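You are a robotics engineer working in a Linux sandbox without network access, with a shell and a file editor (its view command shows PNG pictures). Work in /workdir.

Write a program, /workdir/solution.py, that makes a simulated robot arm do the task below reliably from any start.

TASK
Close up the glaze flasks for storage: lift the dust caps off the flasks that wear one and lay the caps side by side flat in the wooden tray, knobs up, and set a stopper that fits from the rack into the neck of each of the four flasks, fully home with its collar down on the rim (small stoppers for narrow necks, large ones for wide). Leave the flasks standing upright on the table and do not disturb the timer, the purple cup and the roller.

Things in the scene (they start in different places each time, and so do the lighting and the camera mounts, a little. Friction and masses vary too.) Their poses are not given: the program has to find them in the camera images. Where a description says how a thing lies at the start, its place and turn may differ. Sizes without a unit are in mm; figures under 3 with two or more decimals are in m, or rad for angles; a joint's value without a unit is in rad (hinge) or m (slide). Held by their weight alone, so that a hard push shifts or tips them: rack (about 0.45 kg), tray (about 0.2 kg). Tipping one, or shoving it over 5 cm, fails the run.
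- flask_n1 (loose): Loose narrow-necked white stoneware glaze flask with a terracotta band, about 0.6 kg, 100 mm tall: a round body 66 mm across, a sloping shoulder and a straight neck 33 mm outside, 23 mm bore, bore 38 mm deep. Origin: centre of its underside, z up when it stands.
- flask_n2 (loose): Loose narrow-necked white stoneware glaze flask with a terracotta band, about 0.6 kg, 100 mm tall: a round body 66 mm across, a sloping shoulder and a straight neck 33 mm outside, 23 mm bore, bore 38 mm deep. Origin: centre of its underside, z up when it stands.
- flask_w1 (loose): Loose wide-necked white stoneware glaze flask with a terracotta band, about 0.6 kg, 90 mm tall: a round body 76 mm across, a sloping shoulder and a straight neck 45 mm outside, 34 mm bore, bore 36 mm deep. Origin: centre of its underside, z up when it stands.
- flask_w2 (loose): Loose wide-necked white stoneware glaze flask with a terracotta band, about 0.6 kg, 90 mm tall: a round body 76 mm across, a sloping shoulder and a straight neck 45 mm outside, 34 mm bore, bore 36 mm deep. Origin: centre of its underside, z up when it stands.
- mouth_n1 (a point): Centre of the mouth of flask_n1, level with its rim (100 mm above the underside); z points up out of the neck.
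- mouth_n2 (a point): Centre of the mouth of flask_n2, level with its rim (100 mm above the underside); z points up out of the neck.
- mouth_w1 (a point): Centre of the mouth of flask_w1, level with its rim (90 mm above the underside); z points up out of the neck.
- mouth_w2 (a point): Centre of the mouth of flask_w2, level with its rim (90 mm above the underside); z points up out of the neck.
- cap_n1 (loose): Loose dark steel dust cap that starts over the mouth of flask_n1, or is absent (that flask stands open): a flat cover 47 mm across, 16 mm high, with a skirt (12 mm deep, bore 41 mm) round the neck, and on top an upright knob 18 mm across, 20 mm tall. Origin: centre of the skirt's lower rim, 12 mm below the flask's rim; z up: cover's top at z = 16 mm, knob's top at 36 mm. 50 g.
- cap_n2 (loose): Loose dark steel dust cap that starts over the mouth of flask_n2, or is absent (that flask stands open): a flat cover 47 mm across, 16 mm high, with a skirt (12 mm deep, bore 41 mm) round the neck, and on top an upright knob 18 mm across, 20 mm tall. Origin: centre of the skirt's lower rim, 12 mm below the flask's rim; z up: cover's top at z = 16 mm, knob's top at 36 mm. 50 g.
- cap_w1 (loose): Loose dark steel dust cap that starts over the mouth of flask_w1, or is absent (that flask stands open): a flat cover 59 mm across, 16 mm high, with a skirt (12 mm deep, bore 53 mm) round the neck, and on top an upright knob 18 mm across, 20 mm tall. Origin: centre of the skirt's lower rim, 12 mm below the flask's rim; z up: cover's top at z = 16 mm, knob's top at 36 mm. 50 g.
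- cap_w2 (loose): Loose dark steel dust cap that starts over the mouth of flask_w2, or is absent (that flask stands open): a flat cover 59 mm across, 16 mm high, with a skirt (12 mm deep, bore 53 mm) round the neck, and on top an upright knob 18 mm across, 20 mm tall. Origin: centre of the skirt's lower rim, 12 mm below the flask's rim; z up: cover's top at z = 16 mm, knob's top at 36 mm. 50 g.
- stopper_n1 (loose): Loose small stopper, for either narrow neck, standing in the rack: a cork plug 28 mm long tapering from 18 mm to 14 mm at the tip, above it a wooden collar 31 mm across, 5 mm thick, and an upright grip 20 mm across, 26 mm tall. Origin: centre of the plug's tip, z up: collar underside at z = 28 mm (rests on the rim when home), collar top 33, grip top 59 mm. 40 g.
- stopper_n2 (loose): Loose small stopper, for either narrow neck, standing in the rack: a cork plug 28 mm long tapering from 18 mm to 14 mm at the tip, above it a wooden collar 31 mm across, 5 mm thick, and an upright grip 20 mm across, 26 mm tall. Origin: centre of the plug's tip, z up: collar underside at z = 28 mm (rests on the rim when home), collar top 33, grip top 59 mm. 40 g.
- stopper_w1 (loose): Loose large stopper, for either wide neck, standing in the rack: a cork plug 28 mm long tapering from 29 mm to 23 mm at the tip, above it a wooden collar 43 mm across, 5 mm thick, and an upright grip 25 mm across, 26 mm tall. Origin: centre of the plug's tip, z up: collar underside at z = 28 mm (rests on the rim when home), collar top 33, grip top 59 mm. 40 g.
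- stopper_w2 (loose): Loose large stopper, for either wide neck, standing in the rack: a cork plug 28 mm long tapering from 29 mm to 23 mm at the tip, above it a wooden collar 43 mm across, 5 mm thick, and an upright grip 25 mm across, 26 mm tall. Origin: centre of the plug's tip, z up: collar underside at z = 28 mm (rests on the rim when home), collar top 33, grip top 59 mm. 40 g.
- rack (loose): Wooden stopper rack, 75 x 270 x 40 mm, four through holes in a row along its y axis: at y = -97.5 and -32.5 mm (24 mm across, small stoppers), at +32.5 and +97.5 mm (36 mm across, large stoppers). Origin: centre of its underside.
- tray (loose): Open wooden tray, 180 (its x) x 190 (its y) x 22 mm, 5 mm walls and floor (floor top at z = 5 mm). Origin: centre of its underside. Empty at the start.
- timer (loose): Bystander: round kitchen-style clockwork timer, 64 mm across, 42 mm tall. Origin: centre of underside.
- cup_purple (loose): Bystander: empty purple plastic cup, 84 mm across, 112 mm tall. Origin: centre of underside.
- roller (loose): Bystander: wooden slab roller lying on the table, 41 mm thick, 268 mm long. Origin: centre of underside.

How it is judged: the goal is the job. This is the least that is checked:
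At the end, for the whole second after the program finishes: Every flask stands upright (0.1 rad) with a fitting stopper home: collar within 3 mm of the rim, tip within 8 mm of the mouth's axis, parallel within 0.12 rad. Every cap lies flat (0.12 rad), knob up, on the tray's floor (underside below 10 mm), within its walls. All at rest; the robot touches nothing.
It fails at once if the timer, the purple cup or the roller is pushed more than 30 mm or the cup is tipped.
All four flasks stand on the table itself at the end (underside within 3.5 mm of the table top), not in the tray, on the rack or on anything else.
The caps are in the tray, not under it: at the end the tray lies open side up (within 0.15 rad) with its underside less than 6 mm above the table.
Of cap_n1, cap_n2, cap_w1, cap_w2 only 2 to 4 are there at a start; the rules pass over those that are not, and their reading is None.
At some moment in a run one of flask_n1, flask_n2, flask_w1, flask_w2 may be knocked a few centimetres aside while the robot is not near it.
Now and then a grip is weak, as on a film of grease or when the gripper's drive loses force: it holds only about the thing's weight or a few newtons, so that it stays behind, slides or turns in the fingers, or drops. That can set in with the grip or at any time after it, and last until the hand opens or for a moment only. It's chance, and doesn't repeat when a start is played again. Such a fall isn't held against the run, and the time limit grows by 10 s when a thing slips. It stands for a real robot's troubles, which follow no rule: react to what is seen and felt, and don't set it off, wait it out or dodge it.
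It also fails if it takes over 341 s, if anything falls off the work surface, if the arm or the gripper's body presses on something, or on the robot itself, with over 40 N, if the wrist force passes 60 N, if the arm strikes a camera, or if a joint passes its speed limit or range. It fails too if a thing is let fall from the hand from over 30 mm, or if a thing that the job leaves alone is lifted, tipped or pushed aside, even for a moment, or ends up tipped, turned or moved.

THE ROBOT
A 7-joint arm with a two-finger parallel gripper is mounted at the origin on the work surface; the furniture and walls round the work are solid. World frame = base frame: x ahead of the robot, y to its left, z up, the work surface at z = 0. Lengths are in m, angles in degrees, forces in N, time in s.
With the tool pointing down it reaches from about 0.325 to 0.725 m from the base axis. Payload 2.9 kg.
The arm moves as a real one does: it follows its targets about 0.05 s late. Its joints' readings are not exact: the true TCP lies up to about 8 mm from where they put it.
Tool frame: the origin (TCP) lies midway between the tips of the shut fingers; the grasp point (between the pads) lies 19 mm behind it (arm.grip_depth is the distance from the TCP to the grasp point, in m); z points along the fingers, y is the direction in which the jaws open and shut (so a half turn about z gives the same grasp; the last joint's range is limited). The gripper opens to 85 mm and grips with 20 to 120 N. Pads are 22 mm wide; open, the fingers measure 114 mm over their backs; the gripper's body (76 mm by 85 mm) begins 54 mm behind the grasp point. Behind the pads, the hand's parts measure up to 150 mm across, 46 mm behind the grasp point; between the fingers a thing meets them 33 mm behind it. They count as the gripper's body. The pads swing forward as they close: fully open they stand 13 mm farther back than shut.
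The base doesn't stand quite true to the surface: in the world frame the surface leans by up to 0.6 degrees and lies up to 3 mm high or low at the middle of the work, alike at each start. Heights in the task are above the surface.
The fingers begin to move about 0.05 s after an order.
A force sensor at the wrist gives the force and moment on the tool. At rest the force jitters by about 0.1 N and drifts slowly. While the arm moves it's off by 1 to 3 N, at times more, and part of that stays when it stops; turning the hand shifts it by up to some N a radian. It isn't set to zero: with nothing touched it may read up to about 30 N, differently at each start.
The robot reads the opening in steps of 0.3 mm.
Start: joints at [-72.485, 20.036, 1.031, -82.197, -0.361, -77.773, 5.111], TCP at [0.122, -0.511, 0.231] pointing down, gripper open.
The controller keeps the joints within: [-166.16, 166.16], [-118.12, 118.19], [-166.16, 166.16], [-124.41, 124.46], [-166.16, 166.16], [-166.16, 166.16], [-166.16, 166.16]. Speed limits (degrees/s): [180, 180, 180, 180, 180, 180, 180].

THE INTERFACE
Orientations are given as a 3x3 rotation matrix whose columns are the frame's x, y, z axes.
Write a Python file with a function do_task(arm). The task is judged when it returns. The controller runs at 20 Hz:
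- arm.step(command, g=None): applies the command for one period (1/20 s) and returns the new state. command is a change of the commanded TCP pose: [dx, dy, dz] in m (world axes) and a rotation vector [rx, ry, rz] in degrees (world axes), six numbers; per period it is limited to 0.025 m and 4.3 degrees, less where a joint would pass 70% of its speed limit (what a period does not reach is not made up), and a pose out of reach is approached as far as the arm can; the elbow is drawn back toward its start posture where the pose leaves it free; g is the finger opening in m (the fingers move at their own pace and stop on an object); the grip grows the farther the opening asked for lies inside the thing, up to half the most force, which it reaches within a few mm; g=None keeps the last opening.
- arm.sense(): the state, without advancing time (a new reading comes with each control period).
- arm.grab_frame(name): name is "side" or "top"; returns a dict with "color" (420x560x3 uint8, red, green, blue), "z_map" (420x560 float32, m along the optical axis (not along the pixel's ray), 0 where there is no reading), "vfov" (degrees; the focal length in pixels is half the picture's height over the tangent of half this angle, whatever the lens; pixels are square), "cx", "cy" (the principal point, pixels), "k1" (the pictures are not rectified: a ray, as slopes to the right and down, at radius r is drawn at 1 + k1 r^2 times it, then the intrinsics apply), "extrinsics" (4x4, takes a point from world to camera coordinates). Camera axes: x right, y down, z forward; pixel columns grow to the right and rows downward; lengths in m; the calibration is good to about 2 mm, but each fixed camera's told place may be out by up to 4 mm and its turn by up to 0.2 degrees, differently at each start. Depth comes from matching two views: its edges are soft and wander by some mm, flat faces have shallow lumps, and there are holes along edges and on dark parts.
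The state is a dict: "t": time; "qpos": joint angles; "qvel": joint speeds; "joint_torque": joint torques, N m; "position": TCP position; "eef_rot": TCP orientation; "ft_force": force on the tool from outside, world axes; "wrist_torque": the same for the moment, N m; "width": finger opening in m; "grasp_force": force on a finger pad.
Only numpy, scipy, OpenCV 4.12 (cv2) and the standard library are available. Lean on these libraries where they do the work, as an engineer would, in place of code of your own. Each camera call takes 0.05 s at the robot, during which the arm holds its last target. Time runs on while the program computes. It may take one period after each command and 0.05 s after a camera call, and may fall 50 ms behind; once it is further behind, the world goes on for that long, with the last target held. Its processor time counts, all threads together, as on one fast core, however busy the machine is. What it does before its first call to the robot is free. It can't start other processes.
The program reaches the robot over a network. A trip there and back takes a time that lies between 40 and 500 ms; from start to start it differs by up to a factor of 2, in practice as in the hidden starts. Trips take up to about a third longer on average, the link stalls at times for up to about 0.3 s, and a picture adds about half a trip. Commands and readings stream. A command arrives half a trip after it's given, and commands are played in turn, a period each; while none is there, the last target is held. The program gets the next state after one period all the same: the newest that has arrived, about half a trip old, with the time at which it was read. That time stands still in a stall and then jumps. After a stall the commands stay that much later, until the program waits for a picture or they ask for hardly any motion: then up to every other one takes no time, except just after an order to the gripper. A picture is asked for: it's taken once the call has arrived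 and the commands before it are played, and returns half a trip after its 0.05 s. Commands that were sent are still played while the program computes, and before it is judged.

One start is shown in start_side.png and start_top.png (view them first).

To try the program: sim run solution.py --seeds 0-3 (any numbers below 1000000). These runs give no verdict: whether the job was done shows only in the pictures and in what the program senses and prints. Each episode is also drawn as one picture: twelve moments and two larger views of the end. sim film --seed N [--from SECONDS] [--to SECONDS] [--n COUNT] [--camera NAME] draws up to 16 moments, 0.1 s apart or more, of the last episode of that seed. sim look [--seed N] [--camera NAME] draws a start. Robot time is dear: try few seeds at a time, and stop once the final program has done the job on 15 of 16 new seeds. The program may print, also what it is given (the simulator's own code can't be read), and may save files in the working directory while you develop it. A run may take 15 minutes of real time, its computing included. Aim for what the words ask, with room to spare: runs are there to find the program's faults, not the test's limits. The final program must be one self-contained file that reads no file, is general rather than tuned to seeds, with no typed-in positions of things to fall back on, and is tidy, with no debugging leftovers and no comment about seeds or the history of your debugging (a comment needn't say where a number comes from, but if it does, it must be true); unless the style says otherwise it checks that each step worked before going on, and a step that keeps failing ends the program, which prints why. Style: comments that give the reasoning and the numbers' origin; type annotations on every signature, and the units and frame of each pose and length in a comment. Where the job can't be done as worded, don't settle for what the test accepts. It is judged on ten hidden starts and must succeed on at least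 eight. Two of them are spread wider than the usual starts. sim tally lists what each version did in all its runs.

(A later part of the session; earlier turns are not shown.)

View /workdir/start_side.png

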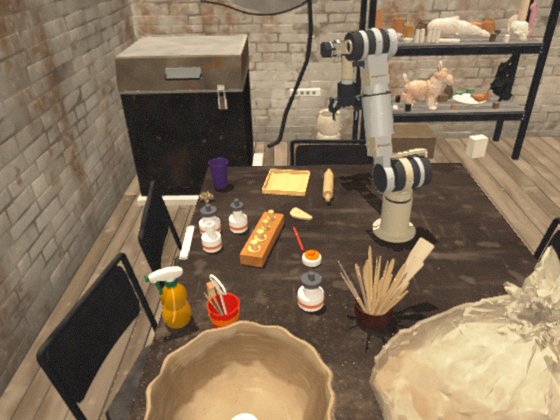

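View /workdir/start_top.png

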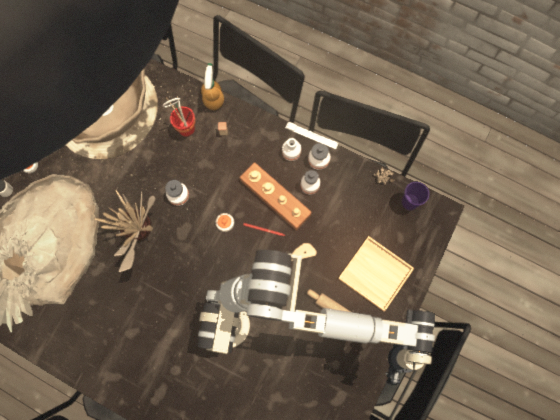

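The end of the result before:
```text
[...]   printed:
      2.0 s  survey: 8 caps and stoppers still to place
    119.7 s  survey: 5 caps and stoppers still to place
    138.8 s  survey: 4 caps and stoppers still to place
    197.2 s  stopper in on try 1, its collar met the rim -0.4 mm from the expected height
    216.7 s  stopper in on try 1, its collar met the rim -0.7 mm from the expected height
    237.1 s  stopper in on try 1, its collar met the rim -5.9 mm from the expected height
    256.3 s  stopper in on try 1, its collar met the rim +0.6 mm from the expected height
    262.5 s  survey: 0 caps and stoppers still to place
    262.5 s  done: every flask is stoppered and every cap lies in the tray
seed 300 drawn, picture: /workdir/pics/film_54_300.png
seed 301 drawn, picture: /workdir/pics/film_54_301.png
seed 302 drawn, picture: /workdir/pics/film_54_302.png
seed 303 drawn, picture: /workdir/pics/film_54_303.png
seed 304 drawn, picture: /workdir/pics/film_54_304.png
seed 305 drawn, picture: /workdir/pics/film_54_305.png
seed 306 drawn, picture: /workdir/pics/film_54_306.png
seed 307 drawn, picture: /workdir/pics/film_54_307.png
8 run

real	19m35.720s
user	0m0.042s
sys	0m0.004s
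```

```bash
cd /workdir && cat > ends.py <<'E'
import cv2,numpy as np,sys,glob
t=[]
for s in sys.argv[1:]:
    im=cv2.imread(sorted(glob.glob(f'pics/film_*_{s}.png'))[-1])[675:]
    a=cv2.resize(im[110:310,170:470],None,fx=1.8,fy=1.8,interpolation=cv2.INTER_CUBIC); b=cv2.resize(im[165:345,760:960],(400,360),interpolation=cv2.INTER_CUBIC)
    x=np.hstack([a,b]); cv2.putText(x,s,(5,22),0,.8,(0,255,255),2); t.append(x)
cv2.imwrite('x.png',np.vstack([np.hstack(t[k:k+2]) for k in range(0,len(t),2)]))
E
python3 ends.py 300 301 302 303 304 305 306 307; sim tally | tail -2; sim film --seed 307 --from 229 --to 238 --n 12 --camera side
```

View /workdir/x.png

```text
version 8, solution.py: 4 runs, on seeds 200-203; peak wrist force 29 N, highest fall 0 mm, largest shift of a thing to be left alone 4 mm
version 9, solution.py as it stands: 8 runs, on seeds 300-307; peak wrist force 32 N, highest fall 0 mm, largest shift of a thing to be left alone 3 mm
picture: /workdir/pics/part_5_307.png
```

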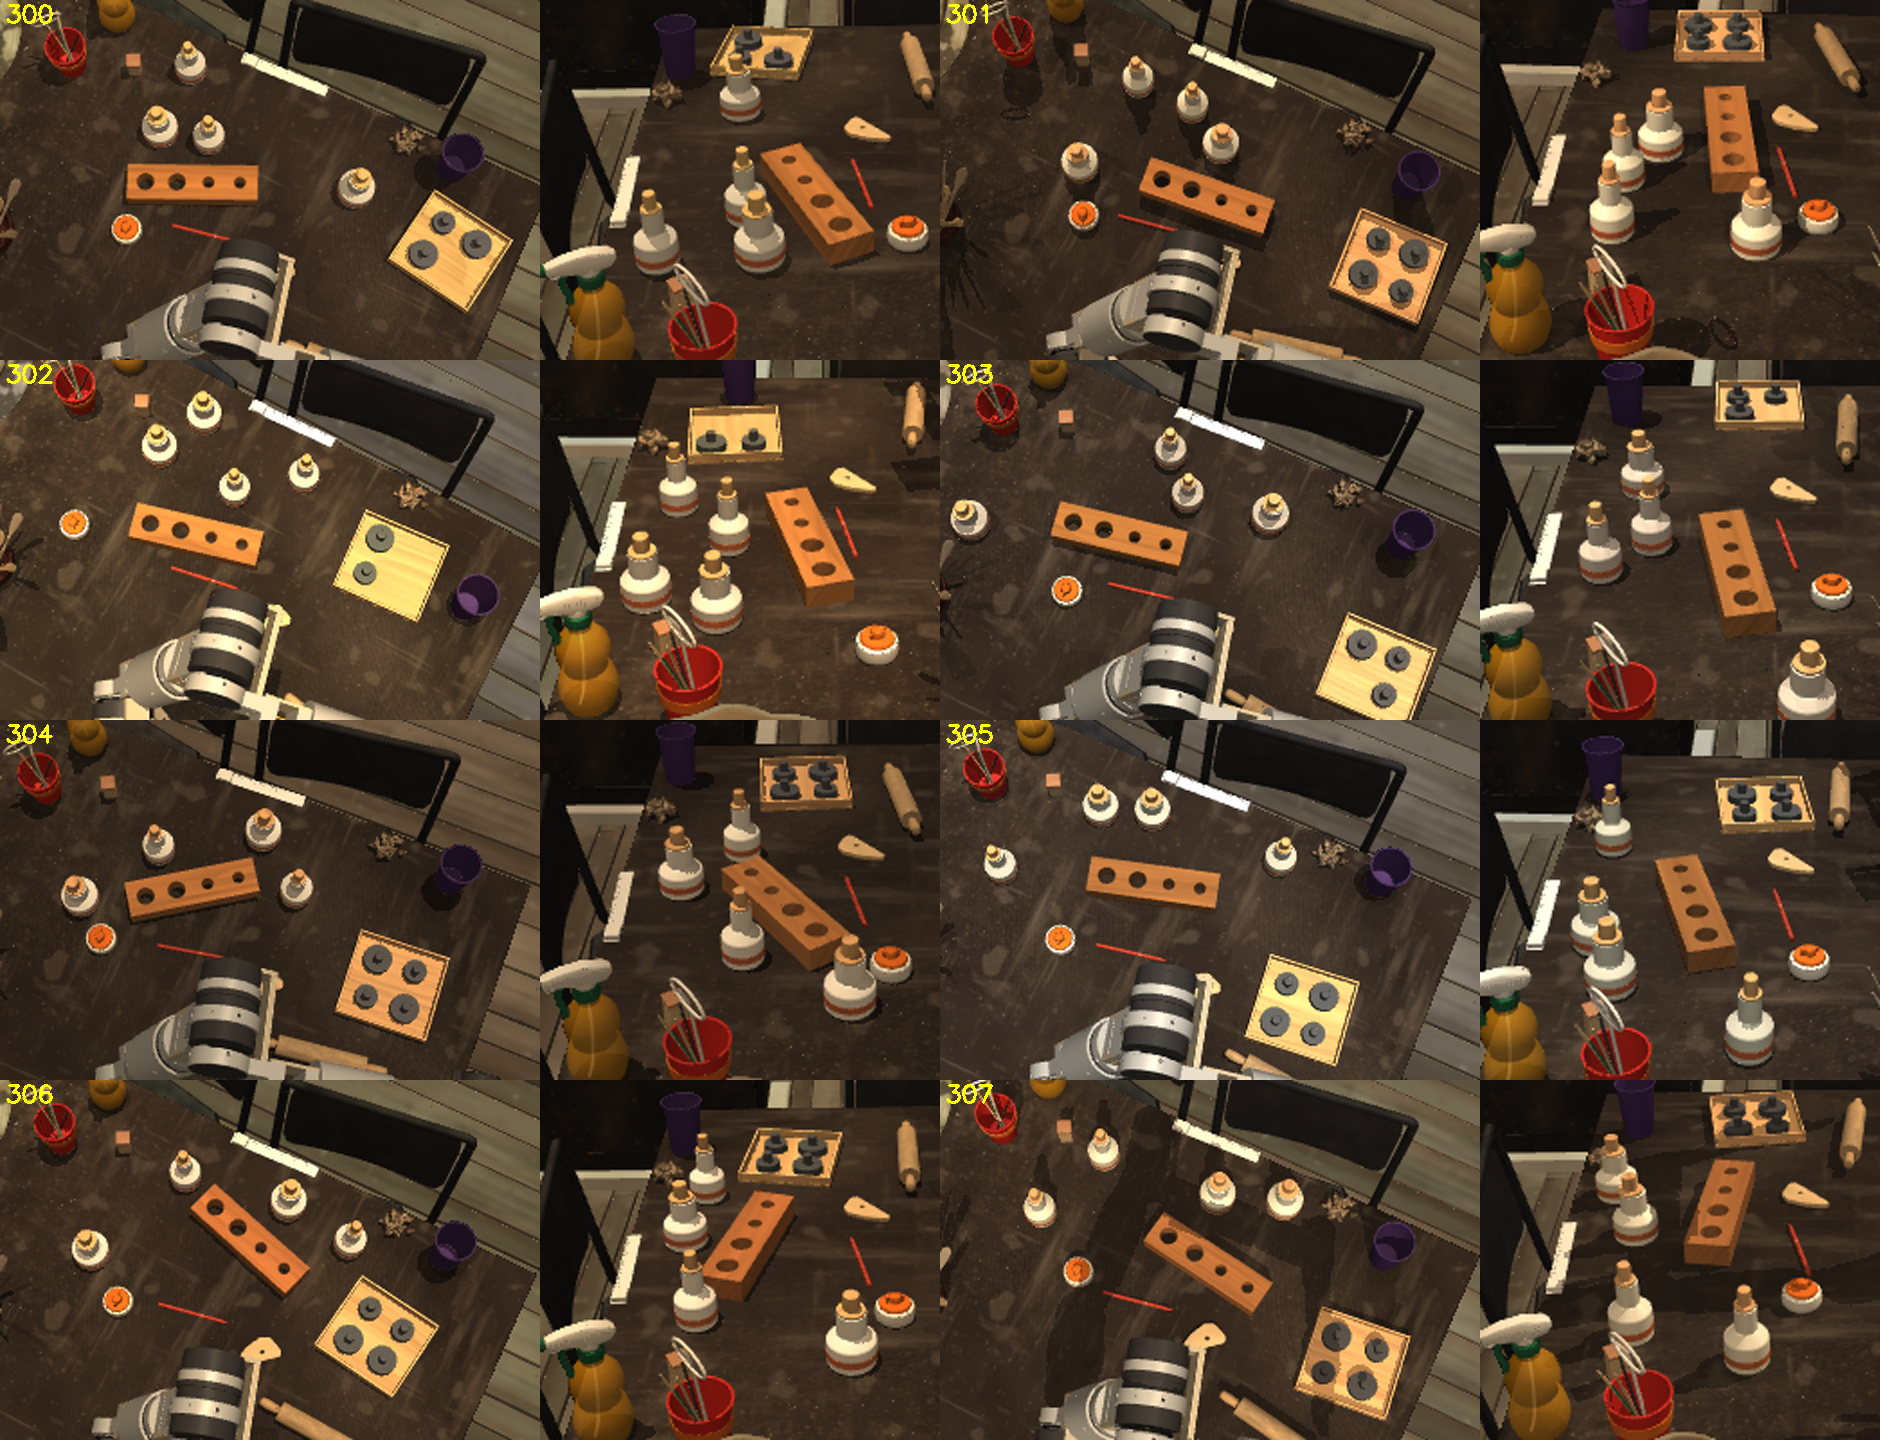

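```bash
cd /workdir && sim film --seed 307 --from 116 --to 138 --n 6 --camera top; time sim run solution.py --seeds 308-315
```

View /workdir/pics/part_6_307.png

```text
picture: /workdir/pics/part_6_307.png
seed 308: ran (217.17 s, 5.15 s of it while the program computed)
  peaks (forces smoothed over 0.04 s; joint_speed as a share of its limit): {'wrist_N': 31.82, 'joint_speed': 0.42}
  printed:
      2.0 s  survey: 7 caps and stoppers still to place
     58.0 s  step failed: a flask has moved
     64.5 s  survey: 6 caps and stoppers still to place
    111.7 s  survey: 4 caps and stoppers still to place
    150.3 s  stopper in on try 1, its collar met the rim -0.0 mm from the expected height
    167.9 s  stopper in on try 1, its collar met the rim +0.2 mm from the expected height
    186.7 s  stopper in on try 1, its collar met the rim +1.2 mm from the expected height
    195.5 s  weak grip on a stopper: setting it back
    209.2 s  stopper in on try 1, its collar met the rim +0.7 mm from the expected height
    215.7 s  survey: 0 caps and stoppers still to place
    215.7 s  done: every flask is stoppered and every cap lies in the tray
seed 309: ran (259.68 s, 6.55 s of it while the program computed)
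  peaks (forces smoothed over 0.04 s; joint_speed as a share of its limit): {'wrist_N': 26.78, 'joint_speed': 0.4}
  printed:
      1.7 s  survey: 8 caps and stoppers still to place
     46.1 s  step failed: a flask has moved
     52.4 s  survey: 7 caps and stoppers still to place
    119.2 s  survey: 4 caps and stoppers still to place
    198.2 s  stopper in on try 1, its collar met the rim +1.9 mm from the expected height
    214.9 s  stopper in on try 1, its collar met the rim +0.7 mm from the expected height
    232.4 s  stopper in on try 1, its collar met the rim +0.8 mm from the expected height
    252.0 s  stopper in on try 1, its collar met the rim +0.6 mm from the expected height
    258.3 s  survey: 0 caps and stoppers still to place
    258.3 s  done: every flask is stoppered and every cap lies in the tray
seed 310: ran (246.62 s, 5.53 s of it while the program computed)
  peaks (forces smoothed over 0.04 s; joint_speed as a share of its limit): {'wrist_N': 33.42, 'joint_speed': 0.48}
  printed:
      2.0 s  survey: 8 caps and stoppers still to place
     60.2 s  weak grip on a cap: setting it back
    124.0 s  survey: 4 caps and stoppers still to place
    185.8 s  stopper in on try 1, its collar met the rim +0.9 mm from the expected height
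    203.9 s  stopper in on try 1, its collar met the rim +1.0 mm from the expected height
    220.6 s  stopper in on try 1, its collar met the rim +1.4 mm from the expected height
    238.3 s  stopper in on try 1, its collar met the rim +0.8 mm from the expected height
    245.1 s  survey: 0 caps and stoppers still to place
    245.1 s  done: every flask is stoppered and every cap lies in the tray
seed 311: ran (183.18 s, 3.74 s of it while the program computed)
  peaks (forces smoothed over 0.04 s; joint_speed as a share of its limit): {'wrist_N': 22.89, 'joint_speed': 0.4}
  printed:
      2.1 s  survey: 6 caps and stoppers still to place
     37.1 s  step failed: a flask has moved
     43.6 s  survey: 6 caps and stoppers still to place
     86.3 s  survey: 4 caps and stoppers still to place
    123.4 s  stopper in on try 1, its collar met the rim +0.3 mm from the expected height
    142.8 s  stopper in on try 1, its collar met the rim +6.8 mm from the expected height
    159.8 s  stopper in on try 1, its collar met the rim +0.7 mm from the expected height
    176.7 s  stopper in on try 1, its collar met the rim +0.4 mm from the expected height
    181.7 s  survey: 0 caps and stoppers still to place
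    181.7 s  done: every flask is stoppered and every cap lies in the tray
seed 312: ran (208.05 s, 6.08 s of it while the program computed)
  peaks (forces smoothed over 0.04 s; joint_speed as a share of its limit): {'wrist_N': 23.83, 'joint_speed': 0.4}
  printed:
      2.2 s  survey: 7 caps and stoppers still to place
     37.2 s  step failed: a flask has moved
     43.0 s  survey: 7 caps and stoppers still to place
    102.8 s  survey: 4 caps and stoppers still to place
    144.0 s  stopper in on try 1, its collar met the rim +0.7 mm from the expected height
    164.6 s  stopper in on try 1, its collar met the rim +1.1 mm from the expected height
    182.1 s  stopper in on try 1, its collar met the rim +1.3 mm from the expected height
    199.6 s  stopper in on try 1, its collar met the rim +1.1 mm from the expected height
    206.6 s  survey: 0 caps and stoppers still to place
    206.6 s  done: every flask is stoppered and every cap lies in the tray
seed 313: ran (237.8 s, 7.88 s of it while the program computed)
  peaks (forces smoothed over 0.04 s; joint_speed as a share of its limit): {'wrist_N': 20.79, 'joint_speed': 0.4}
  printed:
      1.9 s  survey: 8 caps and stoppers still to place
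     68.3 s  step failed: a flask has moved
     75.7 s  survey: 6 caps and stoppers still to place
    122.6 s  survey: 4 caps and stoppers still to place
    178.5 s  stopper in on try 1, its collar met the rim +0.9 mm from the expected height
    197.1 s  stopper in on try 1, its collar met the rim +0.2 mm from the expected height
    212.9 s  stopper in on try 1, its collar met the rim +0.6 mm from the expected height
    230.4 s  stopper in on try 1, its collar met the rim +0.2 mm from the expected height
    236.4 s  survey: 0 caps and stoppers still to place
    236.4 s  done: every flask is stoppered and every cap lies in the tray
seed 314: ran (237.43 s, 5.85 s of it while the program computed)
  peaks (forces smoothed over 0.04 s; joint_speed as a share of its limit): {'wrist_N': 25.66, 'joint_speed': 0.41}
  printed:
      1.6 s  survey: 8 caps and stoppers still to place
     36.7 s  weak grip on a cap: setting it back
     52.3 s  step failed: a flask has moved
     57.6 s  survey: 7 caps and stoppers still to place
    119.4 s  survey: 4 caps and stoppers still to place
    177.3 s  stopper in on try 1, its collar met the rim +6.2 mm from the expected height
    192.7 s  stopper in on try 1, its collar met the rim +1.4 mm from the expected height
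    210.2 s  stopper in on try 1, its collar met the rim +1.0 mm from the expected height
    229.7 s  stopper in on try 1, its collar met the rim +1.2 mm from the expected height
    236.0 s  survey: 0 caps and stoppers still to place
    236.0 s  done: every flask is stoppered and every cap lies in the tray
seed 315: ran (175.85 s, 4.21 s of it while the program computed)
  peaks (forces smoothed over 0.04 s; joint_speed as a share of its limit): {'wrist_N': 19.15, 'joint_speed': 0.49}
  printed:
      2.2 s  survey: 6 caps and stoppers still to place
     53.8 s  weak grip on a cap: setting it back
     71.8 s  survey: 4 caps and stoppers still to place
    101.0 s  weak grip on a stopper: setting it back
    114.2 s  stopper in on try 1, its collar met the rim +0.7 mm from the expected height
    122.9 s  weak grip on a stopper: setting it back
    135.9 s  stopper in on try 1, its collar met the rim +0.8 mm from the expected height
    151.5 s  stopper in on try 1, its collar met the rim +1.0 mm from the expected height
    169.3 s  stopper in on try 1, its collar met the rim +0.5 mm from the expected height
    174.4 s  survey: 0 caps and stoppers still to place
    174.4 s  done: every flask is stoppered and every cap lies in the tray
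seed 308 drawn, picture: /workdir/pics/film_62_308.png
seed 309 drawn, picture: /workdir/pics/film_62_309.png
seed 310 drawn, picture: /workdir/pics/film_62_310.png
seed 311 drawn, picture: /workdir/pics/film_62_311.png
seed 312 drawn, picture: /workdir/pics/film_62_312.png
seed 313 drawn, picture: /workdir/pics/film_62_313.png
seed 314 drawn, picture: /workdir/pics/film_62_314.png
seed 315 drawn, picture: /workdir/pics/film_62_315.png
8 run

real	18m21.521s
user	0m0.033s
sys	0m0.009s
```

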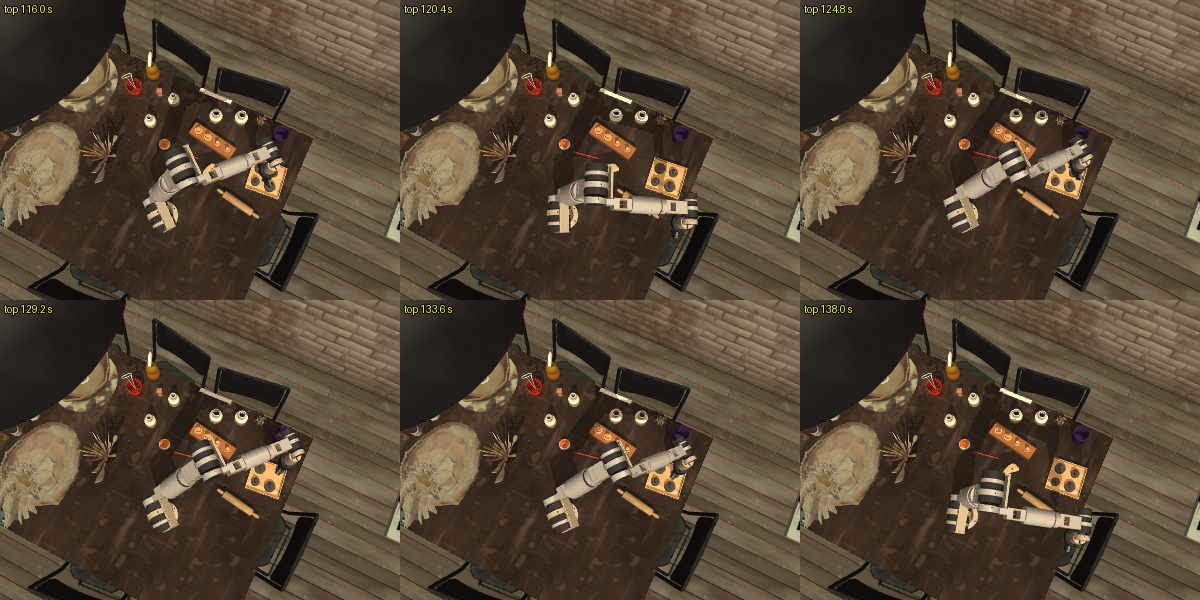

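```bash
cd /workdir && python3 ends.py 308 309 310 311 312 313 314 315; sim tally | tail -2; python3 -c "
import cv2,numpy as np,glob
t=[]
for s in (311,314,307):
    im=cv2.imread(sorted(glob.glob(f'pics/film_*_{s}.png'))[-1])[675:,600:]
    t.append(cv2.resize(im[170:340,180:320],None,fx=4.6,fy=4.6,interpolation=cv2.INTER_CUBIC))
cv2.imwrite('y.png',np.hstack(t))"
```

View /workdir/x.png

View /workdir/y.png

```text
version 8, solution.py: 4 runs, on seeds 200-203; peak wrist force 29 N, highest fall 0 mm, largest shift of a thing to be left alone 4 mm
version 9, solution.py as it stands: 16 runs, on seeds 300-315; peak wrist force 33 N, highest fall 0 mm, largest shift of a thing to be left alone 3 mm
```

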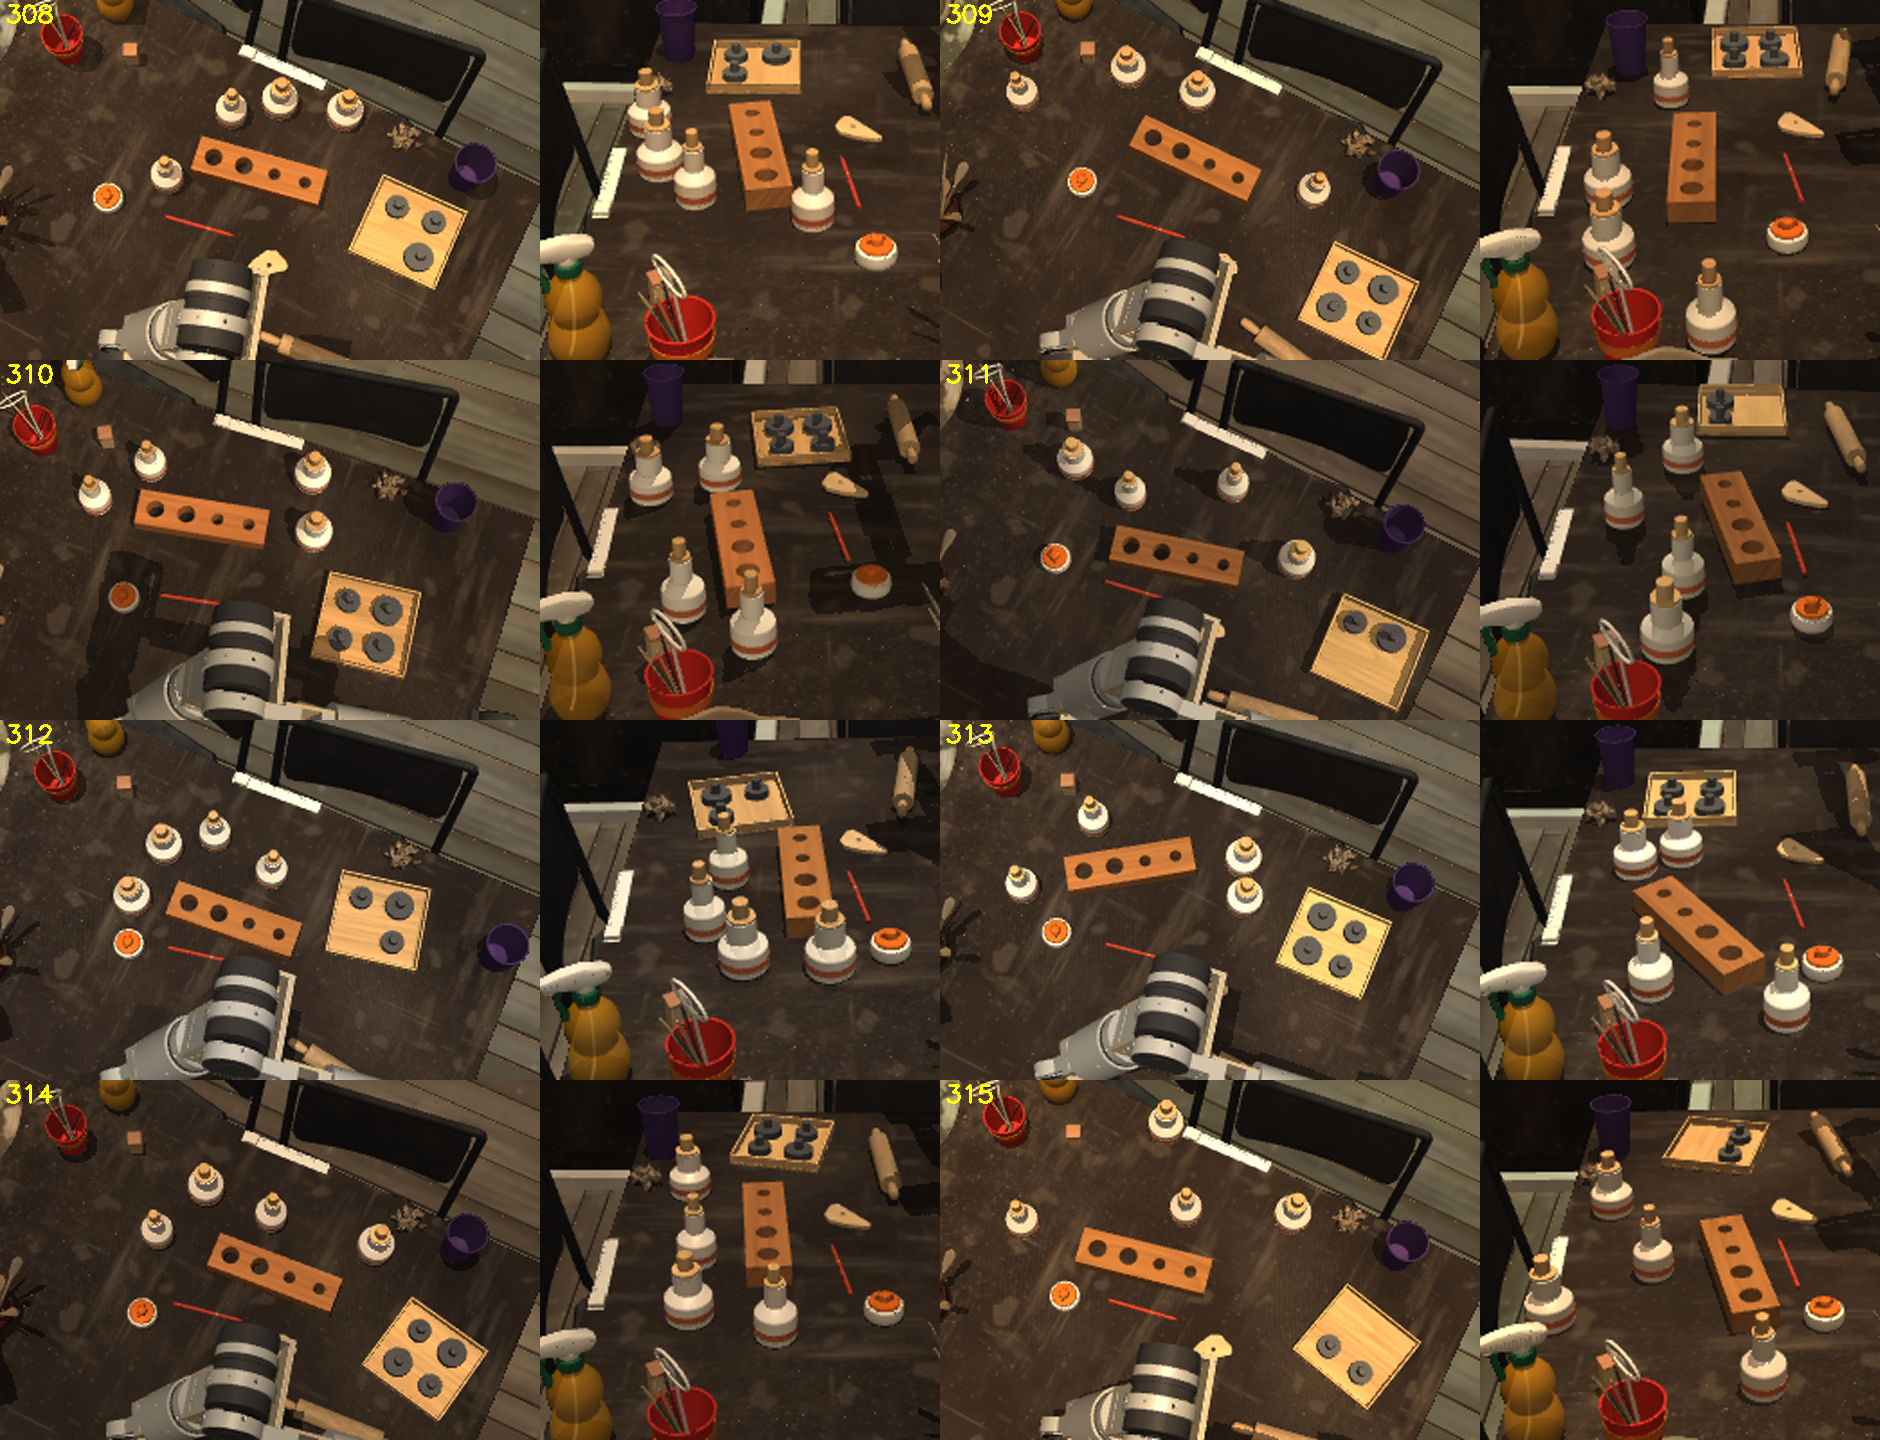

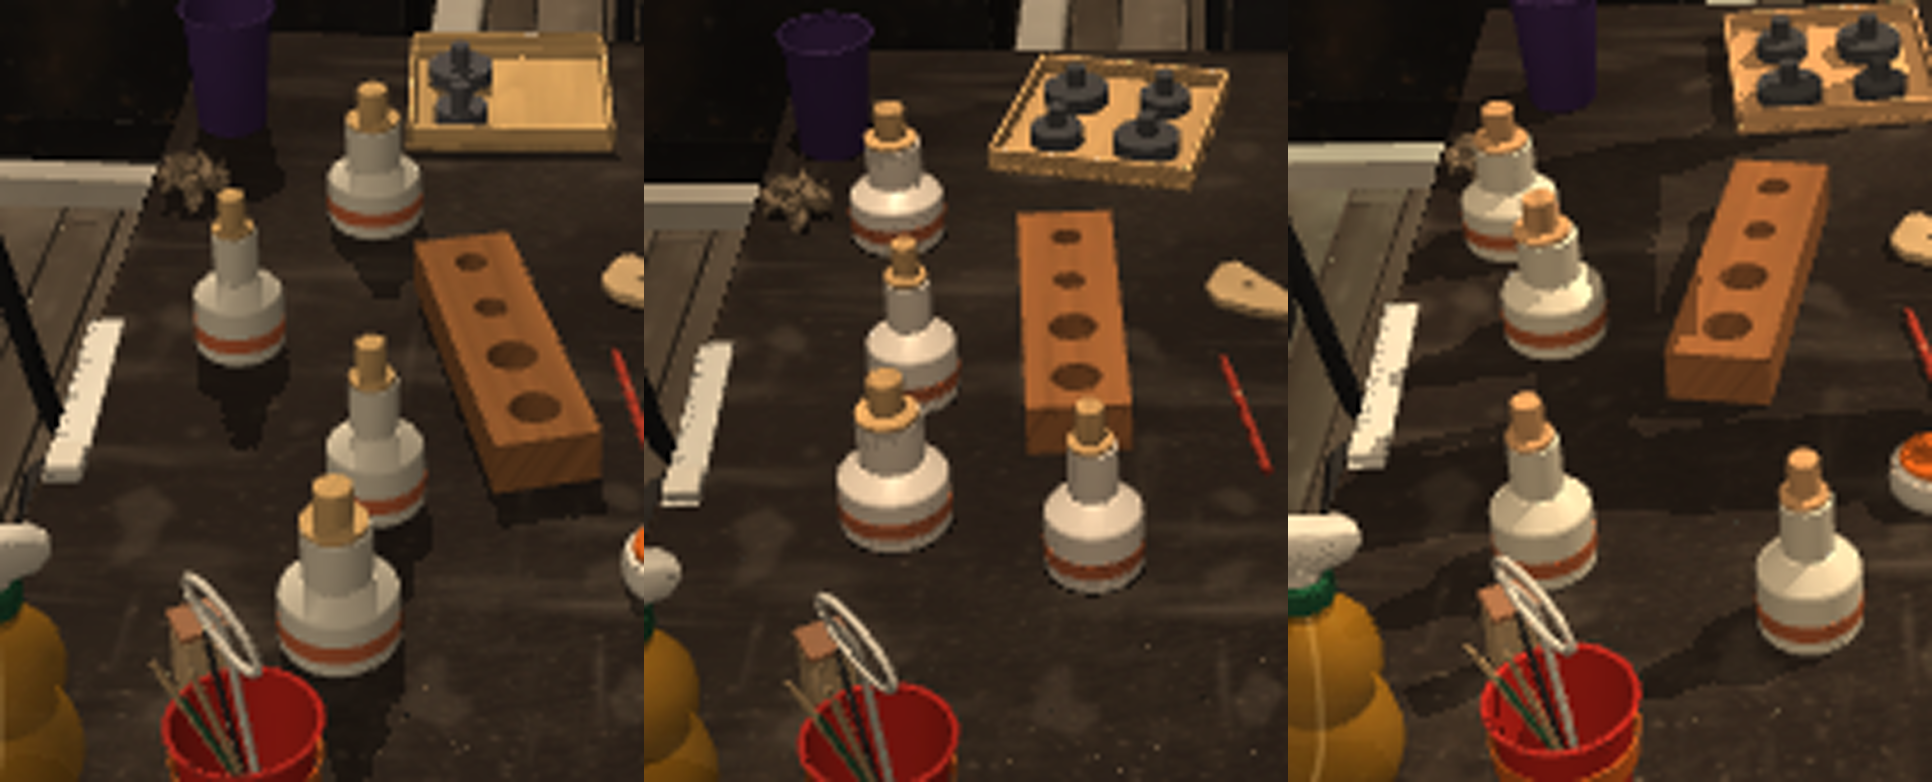

